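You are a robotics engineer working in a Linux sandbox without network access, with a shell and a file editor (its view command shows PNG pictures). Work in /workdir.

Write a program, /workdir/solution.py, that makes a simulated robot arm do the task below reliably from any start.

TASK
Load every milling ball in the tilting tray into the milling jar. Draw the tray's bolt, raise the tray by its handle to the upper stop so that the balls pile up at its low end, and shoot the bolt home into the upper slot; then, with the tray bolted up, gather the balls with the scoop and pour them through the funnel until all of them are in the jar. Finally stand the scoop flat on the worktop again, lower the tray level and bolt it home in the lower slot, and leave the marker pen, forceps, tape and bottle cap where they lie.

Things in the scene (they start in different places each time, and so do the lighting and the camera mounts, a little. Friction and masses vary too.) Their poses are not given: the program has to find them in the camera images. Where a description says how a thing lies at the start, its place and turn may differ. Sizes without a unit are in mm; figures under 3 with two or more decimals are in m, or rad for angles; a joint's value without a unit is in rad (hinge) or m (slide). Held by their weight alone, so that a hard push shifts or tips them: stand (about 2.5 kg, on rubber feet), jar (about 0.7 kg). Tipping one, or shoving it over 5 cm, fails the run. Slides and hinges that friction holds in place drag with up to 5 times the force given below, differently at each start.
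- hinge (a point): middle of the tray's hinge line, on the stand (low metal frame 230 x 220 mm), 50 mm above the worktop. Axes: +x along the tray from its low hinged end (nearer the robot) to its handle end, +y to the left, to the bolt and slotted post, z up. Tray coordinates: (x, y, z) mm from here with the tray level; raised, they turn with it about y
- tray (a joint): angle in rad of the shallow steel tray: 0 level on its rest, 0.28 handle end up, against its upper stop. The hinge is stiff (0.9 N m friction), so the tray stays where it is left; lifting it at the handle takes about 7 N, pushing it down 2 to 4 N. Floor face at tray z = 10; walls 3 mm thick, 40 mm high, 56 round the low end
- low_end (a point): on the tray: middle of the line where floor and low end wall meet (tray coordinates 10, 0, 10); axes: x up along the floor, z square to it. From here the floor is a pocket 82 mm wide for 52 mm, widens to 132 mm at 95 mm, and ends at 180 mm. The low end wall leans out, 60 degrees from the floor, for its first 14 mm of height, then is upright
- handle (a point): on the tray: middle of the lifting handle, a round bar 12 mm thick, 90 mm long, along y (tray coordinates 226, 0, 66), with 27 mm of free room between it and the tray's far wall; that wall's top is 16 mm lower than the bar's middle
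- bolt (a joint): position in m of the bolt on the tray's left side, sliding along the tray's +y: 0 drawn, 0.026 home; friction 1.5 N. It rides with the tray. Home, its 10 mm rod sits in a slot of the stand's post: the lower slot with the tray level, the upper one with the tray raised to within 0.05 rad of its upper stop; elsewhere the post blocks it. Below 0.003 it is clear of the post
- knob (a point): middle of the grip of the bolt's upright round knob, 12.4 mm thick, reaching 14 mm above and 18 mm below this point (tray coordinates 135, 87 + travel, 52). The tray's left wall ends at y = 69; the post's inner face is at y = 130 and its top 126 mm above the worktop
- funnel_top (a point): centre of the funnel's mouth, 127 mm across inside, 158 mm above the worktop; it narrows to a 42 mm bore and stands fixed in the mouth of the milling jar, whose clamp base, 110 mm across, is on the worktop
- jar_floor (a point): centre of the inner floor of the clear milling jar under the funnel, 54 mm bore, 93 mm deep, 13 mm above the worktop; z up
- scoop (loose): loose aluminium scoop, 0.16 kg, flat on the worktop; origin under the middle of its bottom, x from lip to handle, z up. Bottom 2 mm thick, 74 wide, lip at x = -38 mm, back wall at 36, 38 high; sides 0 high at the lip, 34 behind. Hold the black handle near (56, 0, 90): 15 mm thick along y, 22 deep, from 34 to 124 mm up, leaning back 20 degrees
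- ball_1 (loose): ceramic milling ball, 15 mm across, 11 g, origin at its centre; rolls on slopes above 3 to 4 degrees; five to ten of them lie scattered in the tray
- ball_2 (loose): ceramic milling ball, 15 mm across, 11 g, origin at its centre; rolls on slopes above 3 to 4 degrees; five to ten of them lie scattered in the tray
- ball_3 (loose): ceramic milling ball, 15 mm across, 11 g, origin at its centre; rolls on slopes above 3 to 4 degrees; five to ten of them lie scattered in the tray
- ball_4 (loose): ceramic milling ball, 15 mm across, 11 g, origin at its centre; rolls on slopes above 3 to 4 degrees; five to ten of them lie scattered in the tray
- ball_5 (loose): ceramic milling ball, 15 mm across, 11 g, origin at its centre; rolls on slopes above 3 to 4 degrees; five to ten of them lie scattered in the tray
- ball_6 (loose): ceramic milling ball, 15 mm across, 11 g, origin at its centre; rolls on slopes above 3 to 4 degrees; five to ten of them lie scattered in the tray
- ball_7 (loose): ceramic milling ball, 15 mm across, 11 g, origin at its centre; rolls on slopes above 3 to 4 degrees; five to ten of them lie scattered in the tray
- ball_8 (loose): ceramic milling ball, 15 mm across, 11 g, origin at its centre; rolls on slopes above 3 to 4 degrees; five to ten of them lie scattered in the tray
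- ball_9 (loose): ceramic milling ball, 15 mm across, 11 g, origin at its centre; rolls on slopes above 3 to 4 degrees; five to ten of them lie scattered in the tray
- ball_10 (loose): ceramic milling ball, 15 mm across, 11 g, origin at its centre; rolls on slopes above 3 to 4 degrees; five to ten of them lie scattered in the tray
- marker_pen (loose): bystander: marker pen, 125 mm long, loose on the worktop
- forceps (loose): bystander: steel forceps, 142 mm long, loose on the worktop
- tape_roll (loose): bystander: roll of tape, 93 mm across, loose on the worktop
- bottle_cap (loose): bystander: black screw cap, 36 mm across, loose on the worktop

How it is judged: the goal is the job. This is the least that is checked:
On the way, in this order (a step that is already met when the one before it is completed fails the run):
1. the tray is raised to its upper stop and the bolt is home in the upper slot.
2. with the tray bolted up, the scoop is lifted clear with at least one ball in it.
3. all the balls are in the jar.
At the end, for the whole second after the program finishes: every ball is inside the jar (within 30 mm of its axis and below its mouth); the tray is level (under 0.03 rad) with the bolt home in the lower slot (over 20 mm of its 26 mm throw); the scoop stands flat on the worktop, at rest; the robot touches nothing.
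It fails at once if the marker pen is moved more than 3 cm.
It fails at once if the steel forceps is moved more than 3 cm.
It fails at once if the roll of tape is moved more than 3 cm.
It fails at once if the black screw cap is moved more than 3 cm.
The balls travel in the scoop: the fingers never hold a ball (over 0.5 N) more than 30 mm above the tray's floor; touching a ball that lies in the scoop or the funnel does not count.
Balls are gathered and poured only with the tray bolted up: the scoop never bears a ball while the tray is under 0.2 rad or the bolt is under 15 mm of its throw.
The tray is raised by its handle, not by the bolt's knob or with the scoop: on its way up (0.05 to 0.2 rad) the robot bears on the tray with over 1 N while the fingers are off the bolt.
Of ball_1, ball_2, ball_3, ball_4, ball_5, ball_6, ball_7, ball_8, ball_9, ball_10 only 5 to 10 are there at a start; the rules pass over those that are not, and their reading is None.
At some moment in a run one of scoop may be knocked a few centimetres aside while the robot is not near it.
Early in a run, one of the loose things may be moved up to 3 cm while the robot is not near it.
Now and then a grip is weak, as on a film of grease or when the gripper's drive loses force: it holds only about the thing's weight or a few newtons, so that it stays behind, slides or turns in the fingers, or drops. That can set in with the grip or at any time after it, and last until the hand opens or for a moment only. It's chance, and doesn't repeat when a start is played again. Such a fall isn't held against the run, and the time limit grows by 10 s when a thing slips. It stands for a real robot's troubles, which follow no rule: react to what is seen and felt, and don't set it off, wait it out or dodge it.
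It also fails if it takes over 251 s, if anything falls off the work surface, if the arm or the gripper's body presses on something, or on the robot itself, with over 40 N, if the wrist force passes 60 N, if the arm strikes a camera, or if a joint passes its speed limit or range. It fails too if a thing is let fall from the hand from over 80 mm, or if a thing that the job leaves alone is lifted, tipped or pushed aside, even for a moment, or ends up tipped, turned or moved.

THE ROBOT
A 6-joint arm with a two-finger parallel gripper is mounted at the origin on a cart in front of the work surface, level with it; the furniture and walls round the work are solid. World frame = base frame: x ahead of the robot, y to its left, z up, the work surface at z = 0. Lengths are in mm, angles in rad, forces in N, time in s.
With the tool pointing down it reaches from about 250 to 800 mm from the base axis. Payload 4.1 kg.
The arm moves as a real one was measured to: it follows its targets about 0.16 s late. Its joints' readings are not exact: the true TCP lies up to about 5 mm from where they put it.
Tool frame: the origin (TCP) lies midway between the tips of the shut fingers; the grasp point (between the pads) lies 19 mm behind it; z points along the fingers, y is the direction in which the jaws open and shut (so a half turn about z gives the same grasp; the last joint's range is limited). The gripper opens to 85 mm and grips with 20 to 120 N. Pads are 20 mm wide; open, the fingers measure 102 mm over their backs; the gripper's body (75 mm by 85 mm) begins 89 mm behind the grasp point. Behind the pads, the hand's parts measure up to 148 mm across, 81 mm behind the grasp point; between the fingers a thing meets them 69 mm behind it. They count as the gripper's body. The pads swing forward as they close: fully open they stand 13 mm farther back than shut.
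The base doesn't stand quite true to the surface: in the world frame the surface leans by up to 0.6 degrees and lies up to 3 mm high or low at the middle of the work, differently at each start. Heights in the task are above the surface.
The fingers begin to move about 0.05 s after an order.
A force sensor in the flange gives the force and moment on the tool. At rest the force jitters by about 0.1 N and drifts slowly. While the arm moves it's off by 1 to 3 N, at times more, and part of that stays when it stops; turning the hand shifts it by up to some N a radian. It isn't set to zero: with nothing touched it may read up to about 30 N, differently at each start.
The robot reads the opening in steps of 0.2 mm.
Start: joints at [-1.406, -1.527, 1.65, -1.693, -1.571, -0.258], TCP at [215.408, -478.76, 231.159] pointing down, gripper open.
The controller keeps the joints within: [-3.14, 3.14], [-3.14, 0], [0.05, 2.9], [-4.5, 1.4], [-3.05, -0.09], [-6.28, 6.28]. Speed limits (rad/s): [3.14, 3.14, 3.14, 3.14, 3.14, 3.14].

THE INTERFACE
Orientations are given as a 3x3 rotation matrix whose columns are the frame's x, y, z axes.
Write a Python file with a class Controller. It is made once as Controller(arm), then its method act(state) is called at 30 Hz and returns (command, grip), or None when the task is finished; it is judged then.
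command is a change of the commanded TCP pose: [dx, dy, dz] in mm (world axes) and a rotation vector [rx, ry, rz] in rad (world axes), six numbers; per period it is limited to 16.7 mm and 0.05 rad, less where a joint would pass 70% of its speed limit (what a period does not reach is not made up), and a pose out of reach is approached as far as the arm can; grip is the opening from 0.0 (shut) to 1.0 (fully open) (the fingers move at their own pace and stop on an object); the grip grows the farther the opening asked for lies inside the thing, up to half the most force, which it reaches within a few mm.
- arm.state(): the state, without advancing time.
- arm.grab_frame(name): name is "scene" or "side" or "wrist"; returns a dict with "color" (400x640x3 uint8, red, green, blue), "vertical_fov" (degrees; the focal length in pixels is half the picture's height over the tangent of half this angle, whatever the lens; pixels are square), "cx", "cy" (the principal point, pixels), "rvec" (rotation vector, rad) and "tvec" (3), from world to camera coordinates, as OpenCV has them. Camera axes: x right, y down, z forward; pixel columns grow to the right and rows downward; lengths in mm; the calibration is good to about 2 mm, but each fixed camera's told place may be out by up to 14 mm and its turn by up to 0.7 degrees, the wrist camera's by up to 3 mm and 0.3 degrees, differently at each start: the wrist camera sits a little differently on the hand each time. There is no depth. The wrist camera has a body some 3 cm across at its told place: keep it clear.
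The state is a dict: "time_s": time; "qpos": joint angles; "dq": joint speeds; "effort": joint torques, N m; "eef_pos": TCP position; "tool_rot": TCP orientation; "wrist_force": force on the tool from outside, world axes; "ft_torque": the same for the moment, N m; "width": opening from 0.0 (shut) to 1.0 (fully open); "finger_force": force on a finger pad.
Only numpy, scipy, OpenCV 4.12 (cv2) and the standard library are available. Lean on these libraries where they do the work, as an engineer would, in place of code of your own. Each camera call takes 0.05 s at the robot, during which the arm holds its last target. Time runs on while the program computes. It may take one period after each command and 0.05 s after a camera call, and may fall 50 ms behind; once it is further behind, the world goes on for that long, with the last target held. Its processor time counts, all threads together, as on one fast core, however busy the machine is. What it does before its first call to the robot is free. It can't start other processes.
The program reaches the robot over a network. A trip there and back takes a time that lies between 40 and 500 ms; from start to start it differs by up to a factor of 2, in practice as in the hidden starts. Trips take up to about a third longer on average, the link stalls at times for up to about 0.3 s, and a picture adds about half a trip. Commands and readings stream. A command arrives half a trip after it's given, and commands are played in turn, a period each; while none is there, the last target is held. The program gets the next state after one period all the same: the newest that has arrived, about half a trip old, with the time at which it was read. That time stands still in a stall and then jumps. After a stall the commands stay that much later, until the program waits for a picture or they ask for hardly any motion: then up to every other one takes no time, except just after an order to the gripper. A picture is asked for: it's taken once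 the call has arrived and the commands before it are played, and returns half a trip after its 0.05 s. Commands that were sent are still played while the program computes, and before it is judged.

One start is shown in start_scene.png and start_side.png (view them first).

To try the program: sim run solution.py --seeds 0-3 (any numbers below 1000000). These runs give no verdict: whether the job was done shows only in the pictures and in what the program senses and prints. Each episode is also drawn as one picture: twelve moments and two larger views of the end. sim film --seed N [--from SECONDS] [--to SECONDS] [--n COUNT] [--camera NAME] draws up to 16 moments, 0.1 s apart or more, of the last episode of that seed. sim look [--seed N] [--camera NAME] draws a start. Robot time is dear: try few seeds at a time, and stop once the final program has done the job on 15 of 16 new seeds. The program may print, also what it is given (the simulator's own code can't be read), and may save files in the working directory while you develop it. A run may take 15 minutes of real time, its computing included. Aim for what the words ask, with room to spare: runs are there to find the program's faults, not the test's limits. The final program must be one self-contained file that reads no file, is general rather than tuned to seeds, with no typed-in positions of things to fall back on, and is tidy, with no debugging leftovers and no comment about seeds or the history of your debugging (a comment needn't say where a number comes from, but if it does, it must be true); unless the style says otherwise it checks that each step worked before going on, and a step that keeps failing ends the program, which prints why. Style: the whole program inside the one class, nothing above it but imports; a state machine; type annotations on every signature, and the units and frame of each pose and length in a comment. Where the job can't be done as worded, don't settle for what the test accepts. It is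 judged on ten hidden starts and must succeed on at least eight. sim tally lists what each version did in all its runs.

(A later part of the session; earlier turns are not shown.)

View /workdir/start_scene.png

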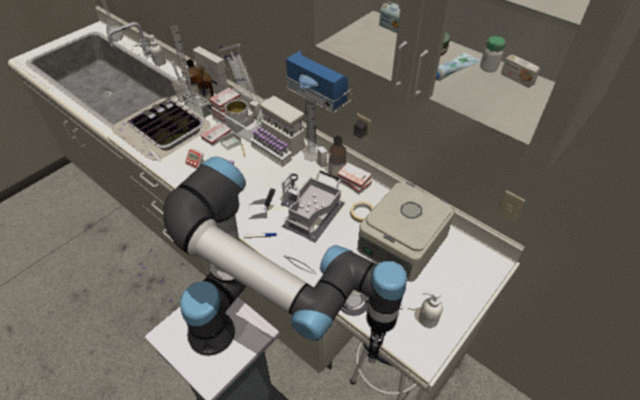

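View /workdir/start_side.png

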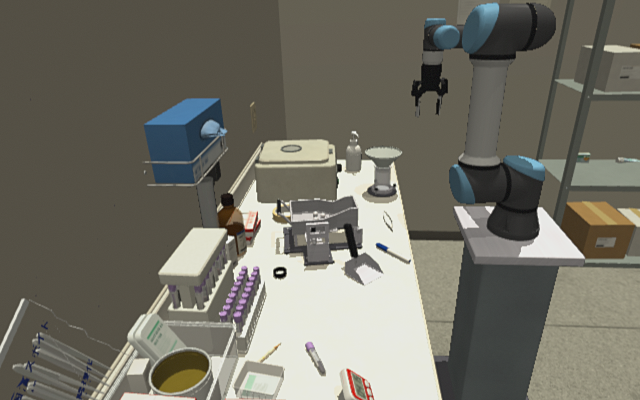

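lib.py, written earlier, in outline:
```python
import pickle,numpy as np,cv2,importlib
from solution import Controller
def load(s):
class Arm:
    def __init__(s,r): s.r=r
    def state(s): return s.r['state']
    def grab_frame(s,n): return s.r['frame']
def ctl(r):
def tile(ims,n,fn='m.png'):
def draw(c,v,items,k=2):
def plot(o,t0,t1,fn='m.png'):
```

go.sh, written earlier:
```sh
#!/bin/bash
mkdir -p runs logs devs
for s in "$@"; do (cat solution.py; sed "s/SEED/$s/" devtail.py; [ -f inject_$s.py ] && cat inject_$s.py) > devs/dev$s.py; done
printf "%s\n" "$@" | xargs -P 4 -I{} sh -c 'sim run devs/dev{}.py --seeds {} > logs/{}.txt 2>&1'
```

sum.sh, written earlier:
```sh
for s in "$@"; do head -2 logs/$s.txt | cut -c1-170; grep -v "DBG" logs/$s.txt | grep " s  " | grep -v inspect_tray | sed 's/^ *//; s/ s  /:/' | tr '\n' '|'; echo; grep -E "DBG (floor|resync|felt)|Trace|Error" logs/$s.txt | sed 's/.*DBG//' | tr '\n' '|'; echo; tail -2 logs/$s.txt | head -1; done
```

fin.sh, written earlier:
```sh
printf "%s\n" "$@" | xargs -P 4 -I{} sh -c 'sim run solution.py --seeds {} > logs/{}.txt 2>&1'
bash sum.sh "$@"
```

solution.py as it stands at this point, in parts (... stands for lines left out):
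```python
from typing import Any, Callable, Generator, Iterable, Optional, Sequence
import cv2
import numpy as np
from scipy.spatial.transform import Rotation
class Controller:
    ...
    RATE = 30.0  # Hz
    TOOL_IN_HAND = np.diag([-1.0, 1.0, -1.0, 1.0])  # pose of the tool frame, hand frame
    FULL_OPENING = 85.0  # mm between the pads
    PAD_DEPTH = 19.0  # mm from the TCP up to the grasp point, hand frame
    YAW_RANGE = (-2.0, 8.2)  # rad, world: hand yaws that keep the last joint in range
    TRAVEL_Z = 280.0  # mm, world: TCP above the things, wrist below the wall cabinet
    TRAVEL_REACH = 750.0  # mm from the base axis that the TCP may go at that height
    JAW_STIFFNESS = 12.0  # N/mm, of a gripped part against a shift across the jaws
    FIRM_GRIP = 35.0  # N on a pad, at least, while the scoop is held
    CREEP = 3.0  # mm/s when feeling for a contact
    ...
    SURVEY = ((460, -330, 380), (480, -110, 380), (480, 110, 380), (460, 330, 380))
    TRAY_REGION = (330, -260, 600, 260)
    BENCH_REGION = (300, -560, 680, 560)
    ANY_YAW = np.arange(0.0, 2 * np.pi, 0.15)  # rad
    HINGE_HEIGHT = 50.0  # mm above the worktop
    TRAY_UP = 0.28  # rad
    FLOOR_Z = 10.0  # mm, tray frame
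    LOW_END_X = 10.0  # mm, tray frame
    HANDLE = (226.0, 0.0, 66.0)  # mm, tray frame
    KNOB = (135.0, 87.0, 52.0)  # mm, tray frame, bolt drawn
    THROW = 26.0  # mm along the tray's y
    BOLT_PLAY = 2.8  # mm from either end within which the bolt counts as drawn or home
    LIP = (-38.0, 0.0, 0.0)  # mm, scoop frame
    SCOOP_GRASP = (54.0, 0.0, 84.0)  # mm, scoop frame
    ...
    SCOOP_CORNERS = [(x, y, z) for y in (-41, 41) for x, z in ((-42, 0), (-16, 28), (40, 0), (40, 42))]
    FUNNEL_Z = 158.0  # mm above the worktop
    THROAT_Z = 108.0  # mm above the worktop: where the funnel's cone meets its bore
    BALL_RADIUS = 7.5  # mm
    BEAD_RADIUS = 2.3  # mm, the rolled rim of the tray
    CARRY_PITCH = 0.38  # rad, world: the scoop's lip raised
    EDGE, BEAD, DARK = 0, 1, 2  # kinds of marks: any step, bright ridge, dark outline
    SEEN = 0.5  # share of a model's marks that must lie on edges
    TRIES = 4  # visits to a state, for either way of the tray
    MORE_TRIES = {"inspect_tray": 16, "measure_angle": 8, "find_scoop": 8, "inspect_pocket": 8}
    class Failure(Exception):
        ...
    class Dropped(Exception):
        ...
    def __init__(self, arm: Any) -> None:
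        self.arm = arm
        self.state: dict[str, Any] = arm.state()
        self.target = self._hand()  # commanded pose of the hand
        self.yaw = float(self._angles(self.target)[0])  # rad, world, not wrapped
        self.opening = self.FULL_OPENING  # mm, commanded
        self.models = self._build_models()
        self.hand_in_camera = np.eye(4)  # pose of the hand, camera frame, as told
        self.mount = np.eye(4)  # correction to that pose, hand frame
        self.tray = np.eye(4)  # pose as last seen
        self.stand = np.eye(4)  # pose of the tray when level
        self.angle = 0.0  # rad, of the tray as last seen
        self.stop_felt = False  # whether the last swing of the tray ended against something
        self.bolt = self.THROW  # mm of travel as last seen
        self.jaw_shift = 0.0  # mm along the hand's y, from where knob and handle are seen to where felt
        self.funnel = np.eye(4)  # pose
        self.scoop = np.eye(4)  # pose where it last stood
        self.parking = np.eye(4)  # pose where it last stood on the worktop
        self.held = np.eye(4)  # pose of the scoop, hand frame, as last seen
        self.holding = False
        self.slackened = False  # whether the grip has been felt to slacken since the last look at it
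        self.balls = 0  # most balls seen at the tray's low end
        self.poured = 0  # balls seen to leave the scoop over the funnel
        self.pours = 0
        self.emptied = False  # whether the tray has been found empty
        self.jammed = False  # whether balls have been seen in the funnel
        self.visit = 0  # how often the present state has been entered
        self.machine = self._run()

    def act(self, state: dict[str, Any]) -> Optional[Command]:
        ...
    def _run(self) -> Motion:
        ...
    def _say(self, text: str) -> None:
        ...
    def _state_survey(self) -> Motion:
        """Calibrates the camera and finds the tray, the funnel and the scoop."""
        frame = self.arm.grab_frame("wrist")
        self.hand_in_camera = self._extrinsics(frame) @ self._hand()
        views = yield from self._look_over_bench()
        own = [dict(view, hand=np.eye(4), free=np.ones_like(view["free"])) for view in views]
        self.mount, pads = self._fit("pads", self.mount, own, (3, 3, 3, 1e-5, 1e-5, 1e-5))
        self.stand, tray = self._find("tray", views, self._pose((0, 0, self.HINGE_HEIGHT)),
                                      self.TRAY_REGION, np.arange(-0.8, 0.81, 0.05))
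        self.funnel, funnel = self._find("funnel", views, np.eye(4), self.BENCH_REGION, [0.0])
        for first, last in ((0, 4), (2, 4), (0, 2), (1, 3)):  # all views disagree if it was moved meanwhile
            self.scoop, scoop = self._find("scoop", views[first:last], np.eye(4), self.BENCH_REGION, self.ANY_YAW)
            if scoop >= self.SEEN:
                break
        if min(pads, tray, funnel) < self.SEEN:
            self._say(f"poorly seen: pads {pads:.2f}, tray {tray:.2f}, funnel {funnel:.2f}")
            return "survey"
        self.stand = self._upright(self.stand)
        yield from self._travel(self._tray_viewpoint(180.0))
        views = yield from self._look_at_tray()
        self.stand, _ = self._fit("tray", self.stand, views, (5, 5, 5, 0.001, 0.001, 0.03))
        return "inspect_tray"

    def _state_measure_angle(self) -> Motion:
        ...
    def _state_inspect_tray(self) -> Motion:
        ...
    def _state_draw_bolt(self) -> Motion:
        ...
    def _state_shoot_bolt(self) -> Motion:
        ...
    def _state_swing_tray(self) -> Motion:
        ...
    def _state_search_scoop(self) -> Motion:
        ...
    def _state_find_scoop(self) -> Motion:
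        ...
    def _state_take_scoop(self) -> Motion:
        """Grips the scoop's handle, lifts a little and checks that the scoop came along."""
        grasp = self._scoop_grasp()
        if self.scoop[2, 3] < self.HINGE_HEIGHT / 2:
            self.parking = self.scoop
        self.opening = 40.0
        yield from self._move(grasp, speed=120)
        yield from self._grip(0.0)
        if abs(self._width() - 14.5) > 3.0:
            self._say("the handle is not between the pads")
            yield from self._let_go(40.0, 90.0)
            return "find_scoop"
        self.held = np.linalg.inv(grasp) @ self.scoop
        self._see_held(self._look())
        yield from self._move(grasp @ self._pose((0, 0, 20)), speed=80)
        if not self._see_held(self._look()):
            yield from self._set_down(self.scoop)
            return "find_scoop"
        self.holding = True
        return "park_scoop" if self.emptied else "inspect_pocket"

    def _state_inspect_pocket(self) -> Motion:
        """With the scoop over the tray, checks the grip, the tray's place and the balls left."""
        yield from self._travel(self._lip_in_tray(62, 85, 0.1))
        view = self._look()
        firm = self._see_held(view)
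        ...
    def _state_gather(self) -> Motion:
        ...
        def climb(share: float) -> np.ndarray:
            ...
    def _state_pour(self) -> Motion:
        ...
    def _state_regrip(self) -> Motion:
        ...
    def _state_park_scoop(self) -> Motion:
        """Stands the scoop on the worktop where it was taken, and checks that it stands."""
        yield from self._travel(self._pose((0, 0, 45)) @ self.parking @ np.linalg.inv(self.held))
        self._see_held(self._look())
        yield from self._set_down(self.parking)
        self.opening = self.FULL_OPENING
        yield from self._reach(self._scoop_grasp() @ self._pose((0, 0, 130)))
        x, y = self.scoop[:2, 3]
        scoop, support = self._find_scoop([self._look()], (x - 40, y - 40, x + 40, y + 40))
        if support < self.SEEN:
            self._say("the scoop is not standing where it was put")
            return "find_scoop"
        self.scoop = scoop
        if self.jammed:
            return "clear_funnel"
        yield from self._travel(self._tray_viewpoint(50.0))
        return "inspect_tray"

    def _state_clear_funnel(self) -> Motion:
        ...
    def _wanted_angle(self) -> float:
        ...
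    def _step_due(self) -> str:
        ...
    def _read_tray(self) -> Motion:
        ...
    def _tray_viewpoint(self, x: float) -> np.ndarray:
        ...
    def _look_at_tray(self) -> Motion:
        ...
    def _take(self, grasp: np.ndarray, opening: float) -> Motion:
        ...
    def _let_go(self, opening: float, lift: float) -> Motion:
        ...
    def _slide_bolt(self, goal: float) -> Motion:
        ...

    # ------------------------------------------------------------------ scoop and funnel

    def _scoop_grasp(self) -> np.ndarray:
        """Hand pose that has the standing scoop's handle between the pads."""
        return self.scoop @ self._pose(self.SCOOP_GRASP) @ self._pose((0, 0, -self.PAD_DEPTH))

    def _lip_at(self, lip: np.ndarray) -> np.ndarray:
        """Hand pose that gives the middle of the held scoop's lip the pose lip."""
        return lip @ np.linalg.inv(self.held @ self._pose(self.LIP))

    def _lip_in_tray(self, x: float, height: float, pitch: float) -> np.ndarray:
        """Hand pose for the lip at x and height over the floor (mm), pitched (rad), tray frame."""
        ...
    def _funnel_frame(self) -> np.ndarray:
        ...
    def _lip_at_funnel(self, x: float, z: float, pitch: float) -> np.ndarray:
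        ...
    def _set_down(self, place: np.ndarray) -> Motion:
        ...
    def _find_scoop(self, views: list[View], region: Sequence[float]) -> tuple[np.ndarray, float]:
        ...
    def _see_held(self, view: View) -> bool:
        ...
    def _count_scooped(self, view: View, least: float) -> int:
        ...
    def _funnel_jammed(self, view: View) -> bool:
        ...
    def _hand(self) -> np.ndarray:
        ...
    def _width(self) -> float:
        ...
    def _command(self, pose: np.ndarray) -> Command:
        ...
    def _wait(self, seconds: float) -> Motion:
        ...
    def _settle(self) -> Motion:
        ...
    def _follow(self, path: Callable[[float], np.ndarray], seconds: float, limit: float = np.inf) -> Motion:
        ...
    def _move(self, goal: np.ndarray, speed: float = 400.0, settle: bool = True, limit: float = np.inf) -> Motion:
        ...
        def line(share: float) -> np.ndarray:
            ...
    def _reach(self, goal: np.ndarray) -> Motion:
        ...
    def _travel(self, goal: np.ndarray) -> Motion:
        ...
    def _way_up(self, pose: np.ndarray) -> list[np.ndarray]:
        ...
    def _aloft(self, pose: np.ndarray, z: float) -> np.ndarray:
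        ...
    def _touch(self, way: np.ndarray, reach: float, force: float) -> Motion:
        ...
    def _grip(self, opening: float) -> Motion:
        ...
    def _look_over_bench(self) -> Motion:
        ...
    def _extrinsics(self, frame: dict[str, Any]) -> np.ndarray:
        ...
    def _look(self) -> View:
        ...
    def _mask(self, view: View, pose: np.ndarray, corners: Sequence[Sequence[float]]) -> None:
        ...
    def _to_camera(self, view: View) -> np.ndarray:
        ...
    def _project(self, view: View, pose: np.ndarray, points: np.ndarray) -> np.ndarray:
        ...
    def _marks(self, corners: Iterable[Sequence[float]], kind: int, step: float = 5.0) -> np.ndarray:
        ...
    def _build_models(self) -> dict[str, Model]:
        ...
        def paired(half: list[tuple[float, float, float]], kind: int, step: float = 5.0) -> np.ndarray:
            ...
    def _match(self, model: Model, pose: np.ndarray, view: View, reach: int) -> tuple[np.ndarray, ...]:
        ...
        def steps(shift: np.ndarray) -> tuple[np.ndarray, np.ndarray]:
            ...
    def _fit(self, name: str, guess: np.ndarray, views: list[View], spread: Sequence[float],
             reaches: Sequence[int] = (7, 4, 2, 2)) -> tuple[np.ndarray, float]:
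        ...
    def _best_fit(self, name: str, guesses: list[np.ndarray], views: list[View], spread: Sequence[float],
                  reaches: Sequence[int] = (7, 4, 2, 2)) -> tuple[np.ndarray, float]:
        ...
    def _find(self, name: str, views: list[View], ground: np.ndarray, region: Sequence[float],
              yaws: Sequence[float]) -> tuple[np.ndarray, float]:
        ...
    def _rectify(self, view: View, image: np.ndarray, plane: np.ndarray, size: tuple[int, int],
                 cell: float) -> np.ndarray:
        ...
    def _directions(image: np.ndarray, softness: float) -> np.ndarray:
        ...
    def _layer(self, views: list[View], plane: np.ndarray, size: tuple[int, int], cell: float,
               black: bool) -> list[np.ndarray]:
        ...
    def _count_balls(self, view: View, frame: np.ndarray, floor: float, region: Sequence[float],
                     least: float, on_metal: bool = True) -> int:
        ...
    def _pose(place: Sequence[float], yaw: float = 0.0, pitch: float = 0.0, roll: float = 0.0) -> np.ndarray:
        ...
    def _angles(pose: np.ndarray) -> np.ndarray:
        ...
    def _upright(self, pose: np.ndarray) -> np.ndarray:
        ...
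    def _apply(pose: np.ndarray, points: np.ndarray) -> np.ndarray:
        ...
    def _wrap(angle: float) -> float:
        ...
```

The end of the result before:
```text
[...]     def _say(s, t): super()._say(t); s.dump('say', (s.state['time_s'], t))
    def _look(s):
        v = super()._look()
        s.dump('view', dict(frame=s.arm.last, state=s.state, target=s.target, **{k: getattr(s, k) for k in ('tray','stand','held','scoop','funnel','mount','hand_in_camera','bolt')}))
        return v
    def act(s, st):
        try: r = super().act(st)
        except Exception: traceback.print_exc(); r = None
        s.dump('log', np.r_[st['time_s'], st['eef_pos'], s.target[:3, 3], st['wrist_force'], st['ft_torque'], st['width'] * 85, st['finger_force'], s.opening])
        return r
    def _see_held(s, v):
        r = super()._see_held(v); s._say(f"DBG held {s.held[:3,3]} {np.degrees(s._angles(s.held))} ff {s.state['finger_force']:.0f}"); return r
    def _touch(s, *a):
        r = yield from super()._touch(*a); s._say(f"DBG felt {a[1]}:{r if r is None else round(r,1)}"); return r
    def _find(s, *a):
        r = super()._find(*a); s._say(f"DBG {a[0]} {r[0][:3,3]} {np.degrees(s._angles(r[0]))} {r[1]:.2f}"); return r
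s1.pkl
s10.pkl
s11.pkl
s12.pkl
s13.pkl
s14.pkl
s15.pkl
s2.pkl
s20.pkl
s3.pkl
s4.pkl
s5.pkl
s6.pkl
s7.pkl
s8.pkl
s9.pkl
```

```bash
cd /workdir && sim film --seed 102 --from 0 --to 12 --n 12 --camera scene; sim look --seed 102 --camera scene; ls -t pics | head -5; cat > st.py <<'E'
from lib import *
import glob
for f in sorted(glob.glob('runs/s*.pkl')):
    s=f[6:-4];o=load(s)
    print(s,[ (round(t),x[10:]) for t,x in o['say'] if x.startswith('DBG scoop')][:4])
E
python3 st.py
```

```text
picture: /workdir/pics/part_2_102.png
picture: /workdir/pics/look_23.png
look_23.png
part_2_102.png
part_1_102.png
part_0_102.png
film_36_104.png
1 [(10, '[ 401.71 -174.27    1.47] [-149.57   -0.02    0.02] 0.83'), (54, '[ 369.63 -211.5     4.62] [-145.47    0.01   -0.03] 0.88'), (58, '[ 369.48 -211.67    4.46] [-145.66    0.     -0.02] 0.86'), (108, '[ 369.23 -212.96    0.  ] [-145.9     0.01   -0.  ] 0.81')]
10 [(10, '[ 451.35 -229.05    0.85] [ 6.47 -0.06 -0.03] 0.85'), (50, '[ 479.76 -175.32    3.55] [16.81  0.02 -0.02] 0.81'), (54, '[ 480.44 -175.45    1.24] [17.38 -0.02 -0.03] 0.85'), (54, '[597.4  -77.4  103.79] [  4.03 -15.1   -0.06] 0.27')]
11 [(10, '[381.96 246.29  -6.17] [-176.79    0.08    0.01] 0.83'), (50, '[365.29 275.94  -5.95] [172.7    0.01   0.01] 0.83'), (124, '[366.07 276.8   -3.51] [173.32   0.     0.01] 0.78')]
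12 [(10, '[ 573.02 -369.59    5.5 ] [101.5    0.01  -0.  ] 0.27'), (68, '[ 569.44 -260.52   -0.09] [-105.08    0.01   -0.  ] 0.26'), (77, '[ 429.75 -179.38   -0.4 ] [130.97  -0.01  -0.02] 0.75'), (77, '[618.61  48.67  98.01] [-111.42    0.01   16.08] 0.28')]
13 []
14 [(10, '[456.15 356.37  -4.32] [-44.05  -0.14   0.02] 0.80'), (55, '[467.65 308.88   1.41] [-50.48  -0.02   0.02] 0.81'), (59, '[467.48 308.36   1.39] [-50.02  -0.03   0.04] 0.84'), (72, '[468.36 307.7    1.49] [-50.07  -0.03   0.03] 0.85')]
15 []
2 [(11, '[ 424.84 -125.41   -2.88] [81.34 -0.1  -0.05] 0.78'), (54, '[ 461.2  -151.51    2.6 ] [67.47 -0.02  0.02] 0.81'), (58, '[ 460.84 -150.84    0.57] [66.81  0.02 -0.01] 0.84'), (106, '[ 461.25 -150.91    1.89] [67.19  0.02 -0.  ] 0.81')]
20 [(10, '[371.59 447.2   -5.65] [-47.55  -0.09   0.03] 0.78'), (52, '[369.42 445.45  -0.72] [-47.47  -0.09   0.04] 0.89'), (128, '[369.2  445.77  -1.98] [-47.4    0.01   0.04] 0.91')]
3 [(10, '[ 398.6  -226.16   -5.43] [26.3  -0.17 -0.03] 0.84'), (52, '[ 353.3  -228.84   -2.15] [33.57 -0.07 -0.05] 0.76'), (56, '[ 353.24 -229.28   -1.71] [33.55 -0.03 -0.03] 0.86'), (103, '[ 353.29 -229.68   -0.61] [33.93 -0.02 -0.04] 0.89')]
4 [(10, '[ 491.12 -185.17    2.48] [-89.97  -0.07   0.02] 0.86'), (53, '[ 487.46 -185.26    5.62] [-90.12  -0.06  -0.04] 0.79'), (63, '[ 488.13 -193.28    5.78] [-93.04  -0.03  -0.02] 0.80'), (73, '[ 487.38 -197.18    6.45] [-92.63  -0.02  -0.01] 0.79')]
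5 [(10, '[519.07 478.73  -2.14] [67.46 -0.01  0.03] 0.84'), (52, '[576.53 461.16   3.81] [44.82 -0.07  0.  ] 0.82'), (56, '[576.99 461.26   3.15] [44.97 -0.01  0.  ] 0.76'), (105, '[577.38 461.52   0.48] [44.82 -0.01 -0.  ] 0.89')]
6 [(11, '[507.69 383.75  -0.27] [-4.97 -0.08  0.01] 0.87'), (55, '[504.87 382.73   3.43] [-5.65 -0.02 -0.  ] 0.78'), (88, '[445.86  14.43   2.77] [179.08   0.    -0.  ] 0.36'), (88, '[507.46  12.6   80.21] [  1.87 -15.99  -0.87] 0.76')]
7 [(10, '[ 466.3  -320.54   -2.23] [63.38 -0.15 -0.04] 0.81'), (55, '[ 412.5  -302.54    0.99] [80.76 -0.06 -0.03] 0.83'), (59, '[ 411.95 -302.3     0.16] [80.53 -0.03 -0.03] 0.78'), (109, '[ 412.7  -302.87   -0.81] [82.42 -0.01 -0.01] 0.80')]
8 [(10, '[425.25 367.78  -2.88] [-1.86 -0.05  0.04] 0.89'), (53, '[445.09 401.67  -0.27] [ 9.05 -0.02  0.01] 0.87'), (98, '[445.68 403.17  -1.45] [8.2  0.   0.01] 0.82')]
9 [(10, '[423.6  391.56  -3.16] [16.24 -0.02 -0.01] 0.85'), (52, '[388.86 355.36   0.01] [ 8.45 -0.04  0.03] 0.86'), (56, '[389.55 355.78  -0.24] [8.14 0.   0.02] 0.79'), (72, '[389.59 356.06  -3.3 ] [ 6.61 -0.04 -0.03] 0.88')]
```

View /workdir/pics/part_2_102.png

View /workdir/pics/look_23.png

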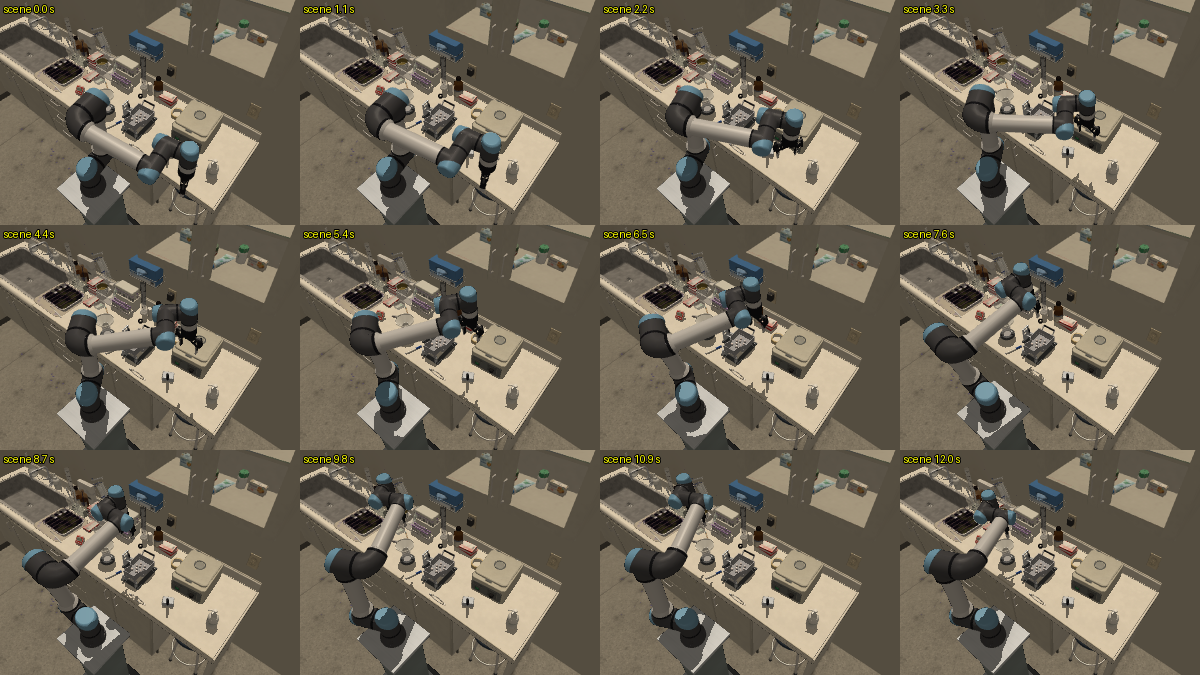

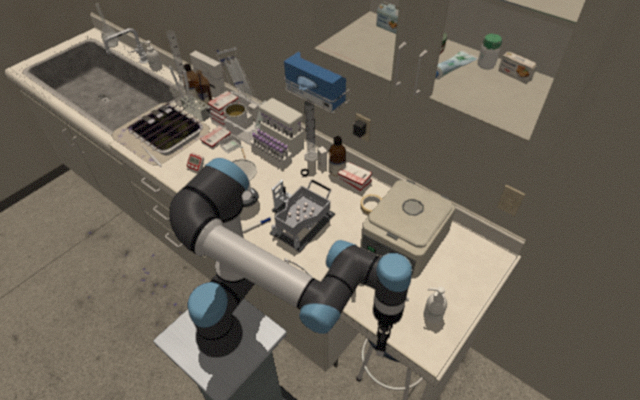

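```bash
cd /workdir && cp solution.py v21.py && python3 - <<'E'
s=open('solution.py').read()
def rep(a,b):
    global s
    assert s.count(a)==1,a
    s=s.replace(a,b)
rep("self.parking = np.eye(4)  # pose where it last stood on the worktop","self.parking = np.eye(4)  # pose for it on the worktop, with free room above")
rep("""            if scoop >= self.SEEN:
                break
""","""            if scoop >= self.SEEN:
                self.parking = self.scoop
                break
""")
rep("""        if self.scoop[2, 3] < self.HINGE_HEIGHT / 2:
            self.parking = self.scoop
        self.opening = 40.0
""","""        self.opening = 40.0
""")
rep("""        self.holding = True
        return "park_scoop" if""","""        self.holding = True
        if self.scoop[2, 3] < self.HINGE_HEIGHT / 2:
            # A knock may have slid it under something, so it rises from where it first stood.
            if np.linalg.norm(self.parking[:2, 3] - self.scoop[:2, 3]) > 120:
                self.parking = self.scoop
            self.parking = self._pose((0, 0, self.scoop[2, 3] - self.parking[2, 3])) @ self.parking
            yield from self._move(self._over_parking(22), speed=100, settle=False)
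        return "park_scoop" if""")
rep('''        """Stands the scoop on the worktop where it was taken, and checks that it stands."""
        yield from self._travel(self._pose((0, 0, 45)) @ self.parking @ np.linalg.inv(self.held))
        self._see_held(self._look())
''','''        """Stands the scoop on the worktop where it first stood, and checks that it stands."""
        yield from self._travel(self._over_parking(115))
        self._see_held(self._look())
        if not (yield from self._move(self._over_parking(40), speed=35, limit=10.0)):
            self.parking = self.parking @ self._pose((18, 0, 0))  # back from what the pan has met
            return "park_scoop"
        self._see_held(self._look())
''')
rep('''    def _lip_at(self, lip''','''    def _over_parking(self, height: float) -> np.ndarray:
        """Hand pose that has the held scoop height mm above its parking place."""
        return self._pose((0, 0, height)) @ self.parking @ np.linalg.inv(self.held)

    def _lip_at(self, lip''')
open('solution.py','w').write(s)
E
cat > inject_102.py <<'E'

Dev = Controller
class Controller(Dev):
    def _state_park_scoop(s):
        if s.visit == 1: s.parking = s.scoop
        return (yield from super()._state_park_scoop())
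E
./go.sh 102; bash sum.sh 102; grep -E "DBG (held|scoop)|stopped|park" logs/102.txt
```

```text
seed 102: ran (158.59 s, 2.07 s of it while the program computed)
  peaks (forces smoothed over 0.04 s; joint_speed as a share of its limit): {'wrist_N': 48.68, 'joint_speed': 0.61}
0.0:survey|17.1:bolt at 24.2 mm|17.1:draw_bolt|26.4:bolt at 0.8 mm|26.4:swing_tray|36.1:measure_angle|38.9:tray at 0.280 rad|39.6:bolt at 0.3 mm|39.6:shoot_bolt|49.4:bolt at 27.0 mm|49.4:find_scoop|56.5:take_scoop|61.1:inspect_pocket|66.0:9 balls at the low end|66.0:gather|80.2:pour|84.4:10 balls in the scoop|92.1:inspect_pocket|96.0:0 balls at the low end|96.0:park_scoop|103.8:stopped by a force|105.3:park_scoop|123.2:bolt at 27.0 mm|123.2:draw_bolt|132.4:bolt at 0.2 mm|132.4:swing_tray|143.5:measure_angle|146.4:tray at 0.005 rad|147.1:bolt at 1.0 mm|147.1:shoot_bolt|156.9:bolt at 27.4 mm|156.9:done: counted 9 balls in the tray and 10 poured|
 felt 5.0:1.7| felt 9.0:3.8| felt 5.0:3.2| felt 16.0:7.5| felt 7.0:5.8| felt 15.0:7.3| felt 5.0:1.8| felt 14.0:9.0| felt 5.0:3.8|
seed 102 drawn, picture: /workdir/pics/film_39_102.png
      10.0 s  DBG scoop [ 473.85 -205.38   -5.06] [-150.74   -0.04   -0.01] 0.80
      54.9 s  DBG scoop [ 506.25 -191.53   -1.01] [-147.86   -0.04    0.03] 0.72
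      58.8 s  DBG held [-54.04  -0.09 -64.83] [0.02 0.07 0.05] ff 59
      60.1 s  DBG held [-53.91  -0.04 -64.94] [0.04 0.02 0.11] ff 59
      66.0 s  DBG held [-54.64   0.04 -64.51] [-0.03  0.55  0.14] ff 59
      80.2 s  DBG held [-54.42  -0.01 -64.53] [-0.03  0.45  0.17] ff 59
      84.4 s  DBG held [-54.44  -0.18 -64.69] [0.12 0.5  0.16] ff 59
      92.1 s  DBG held [-50.7   -0.12 -66.16] [ 0.17 -1.78  0.17] ff 67
      96.0 s  DBG held [-50.73   0.21 -66.31] [-0.02 -1.7   0.22] ff 67
      96.0 s  park_scoop
     101.3 s  DBG held [-50.7    0.25 -66.62] [-0.02 -1.56  0.26] ff 67
     103.8 s  stopped by a force
     105.3 s  park_scoop
     107.7 s  DBG held [-55.27   0.08 -64.1 ] [0.24 1.32 0.25] ff 66
     111.6 s  DBG held [-55.26   0.06 -63.96] [0.36 1.26 0.27] ff 66
     118.7 s  DBG scoop [ 492.08 -201.12   -1.43] [-148.64    0.01    0.01] 0.89
```

```bash
cd /workdir && rm inject_102.py && sed -i 's/self._over_parking(115)/self._over_parking(105)/; s/self._over_parking(40), speed=35/self._over_parking(45), speed=22/' solution.py && md5sum solution.py && bash fin.sh 105 106 107 108
```

```text
6679d4b9c3a2e36abf6185d2c167ddf3  solution.py
seed 105: ran (171.66 s, 2.38 s of it while the program computed)
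  peaks (forces smoothed over 0.04 s; joint_speed as a share of its limit): {'wrist_N': 15.36, 'joint_speed': 0.49}
0.0:survey|17.8:bolt at 26.0 mm|17.8:draw_bolt|27.4:bolt at 0.9 mm|27.4:swing_tray|37.3:measure_angle|40.2:tray at 0.287 rad|40.9:bolt at 0.9 mm|40.9:shoot_bolt|51.0:bolt at 26.8 mm|51.0:find_scoop|55.8:the scoop has moved|55.8:find_scoop|61.5:take_scoop|65.3:weak grip: slid 17 mm, turned 0.02 rad, 8 N|72.9:find_scoop|78.3:take_scoop|83.6:inspect_pocket|86.9:8 balls at the low end|86.9:gather|100.7:pour|105.0:9 balls in the scoop|112.8:inspect_pocket|116.8:0 balls at the low end|116.8:park_scoop|135.6:bolt at 26.8 mm|135.6:draw_bolt|145.0:bolt at 0.8 mm|145.0:swing_tray|156.1:measure_angle|159.0:tray at 0.006 rad|159.8:bolt at 0.9 mm|159.8:shoot_bolt|170.0:bolt at 27.2 mm|170.0:done: counted 8 balls in the tray and 9 poured|

seed 105 drawn, picture: /workdir/pics/film_40_105.png
seed 106: ran (149.64 s, 2.12 s of it while the program computed)
  peaks (forces smoothed over 0.04 s; joint_speed as a share of its limit): {'wrist_N': 20.7, 'joint_speed': 0.51}
0.0:survey|16.7:bolt at 26.6 mm|16.7:draw_bolt|26.3:bolt at 0.9 mm|26.3:swing_tray|36.2:measure_angle|39.0:tray at 0.291 rad|39.6:bolt at 0.6 mm|39.6:shoot_bolt|49.0:bolt at 27.0 mm|49.0:find_scoop|57.1:take_scoop|61.6:inspect_pocket|65.1:10 balls at the low end|65.1:gather|79.2:pour|83.2:10 balls in the scoop|90.9:inspect_pocket|94.5:0 balls at the low end|94.5:park_scoop|115.1:bolt at 26.9 mm|115.1:draw_bolt|124.0:bolt at 0.5 mm|124.0:swing_tray|135.0:measure_angle|137.8:tray at 0.013 rad|138.4:bolt at 0.8 mm|138.4:shoot_bolt|148.1:bolt at 26.9 mm|148.1:done: counted 10 balls in the tray and 10 poured|

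seed 106 drawn, picture: /workdir/pics/film_41_106.png
seed 107: ran (150.72 s, 1.8 s of it while the program computed)
  peaks (forces smoothed over 0.04 s; joint_speed as a share of its limit): {'wrist_N': 16.66, 'joint_speed': 0.52}
0.0:survey|17.6:bolt at 23.5 mm|17.6:draw_bolt|27.2:bolt at 0.6 mm|27.2:swing_tray|37.0:measure_angle|39.9:tray at 0.287 rad|40.6:bolt at 0.6 mm|40.6:shoot_bolt|50.5:bolt at 26.7 mm|50.5:find_scoop|56.9:take_scoop|61.8:inspect_pocket|66.1:8 balls at the low end|66.1:gather|80.2:pour|83.9:8 balls in the scoop|91.5:inspect_pocket|94.9:0 balls at the low end|94.9:park_scoop|114.8:bolt at 26.8 mm|114.8:draw_bolt|124.2:bolt at 0.6 mm|124.2:swing_tray|135.4:measure_angle|138.3:tray at 0.008 rad|138.9:bolt at 0.7 mm|138.9:shoot_bolt|149.0:bolt at 26.7 mm|149.0:done: counted 8 balls in the tray and 8 poured|

seed 107 drawn, picture: /workdir/pics/film_42_107.png
seed 108: ran (151.79 s, 1.96 s of it while the program computed)
  peaks (forces smoothed over 0.04 s; joint_speed as a share of its limit): {'wrist_N': 16.43, 'joint_speed': 0.49}
0.0:survey|16.7:bolt at 24.8 mm|16.7:draw_bolt|25.8:bolt at 0.6 mm|25.8:swing_tray|35.5:measure_angle|38.4:tray at 0.290 rad|39.1:bolt at 0.5 mm|39.1:shoot_bolt|48.6:bolt at 26.0 mm|48.6:find_scoop|53.8:the scoop has moved|53.8:find_scoop|59.3:take_scoop|64.2:inspect_pocket|68.0:6 balls at the low end|68.0:gather|82.6:pour|86.1:6 balls in the scoop|93.7:inspect_pocket|97.1:0 balls at the low end|97.1:park_scoop|116.7:bolt at 26.2 mm|116.7:draw_bolt|125.8:bolt at 0.1 mm|125.8:swing_tray|137.0:measure_angle|139.9:tray at 0.009 rad|140.5:bolt at 0.7 mm|140.5:shoot_bolt|150.2:bolt at 27.3 mm|150.2:done: counted 6 balls in the tray and 6 poured|

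seed 108 drawn, picture: /workdir/pics/film_43_108.png
```

View /workdir/pics/film_40_105.png

```bash
cd /workdir && sim film --seed 105 --from 105 --to 113 --n 8 --camera wrist; sim film --help 2>&1 | head -20
```

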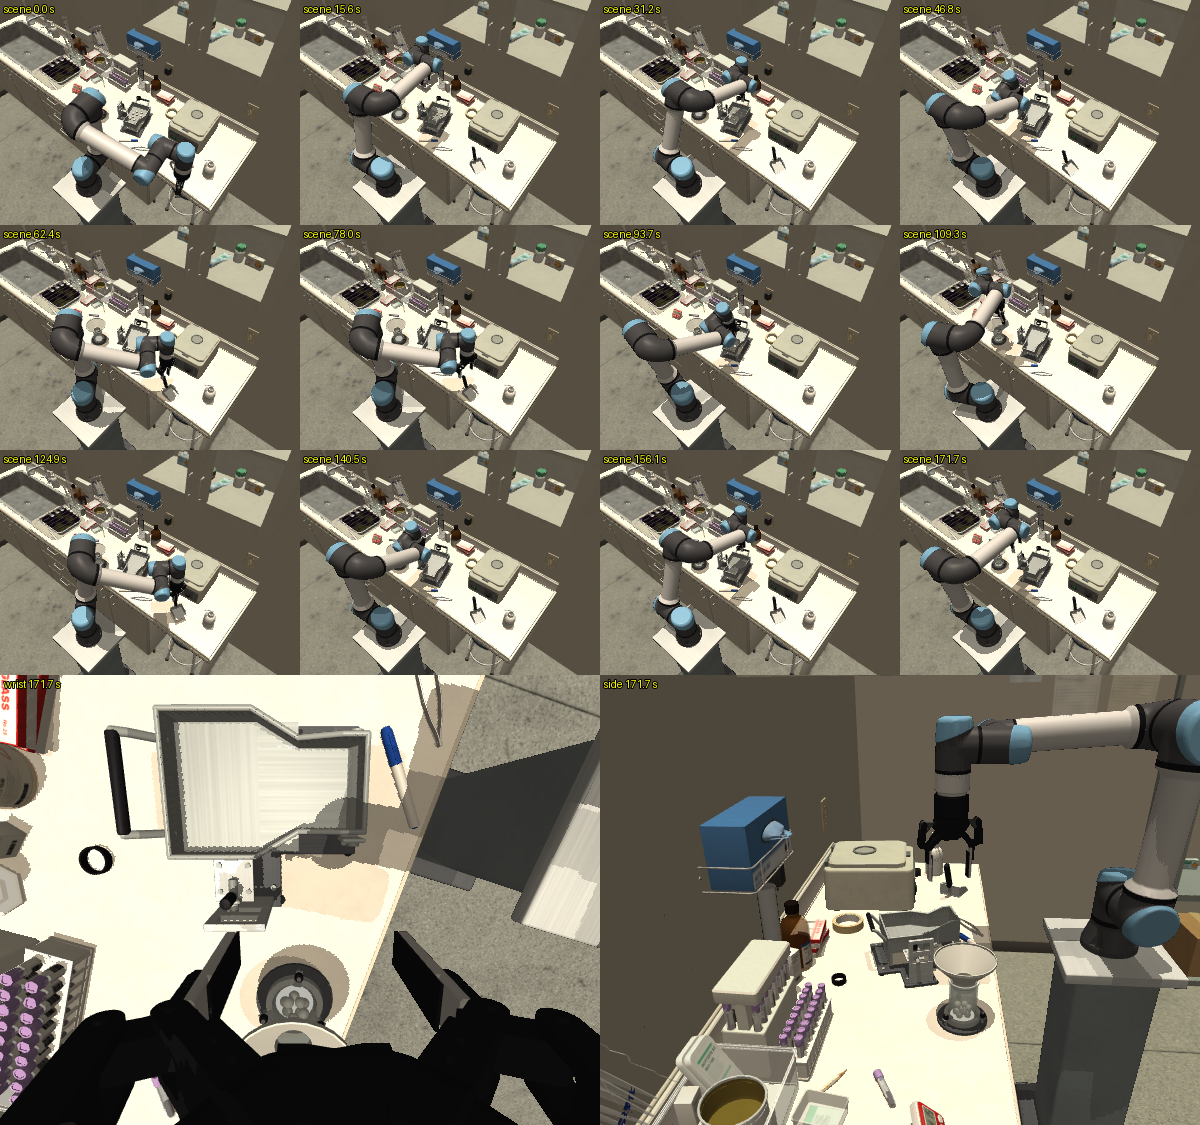

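```text
picture: /workdir/pics/part_3_105.png
usage: sim film [-h] [--seed SEED] [--from START] [--to STOP] [--n N]
                [--camera CAMERA]

options:
  -h, --help       show this help message and exit
  --seed SEED
  --from START
  --to STOP
  --n N
  --camera CAMERA
```

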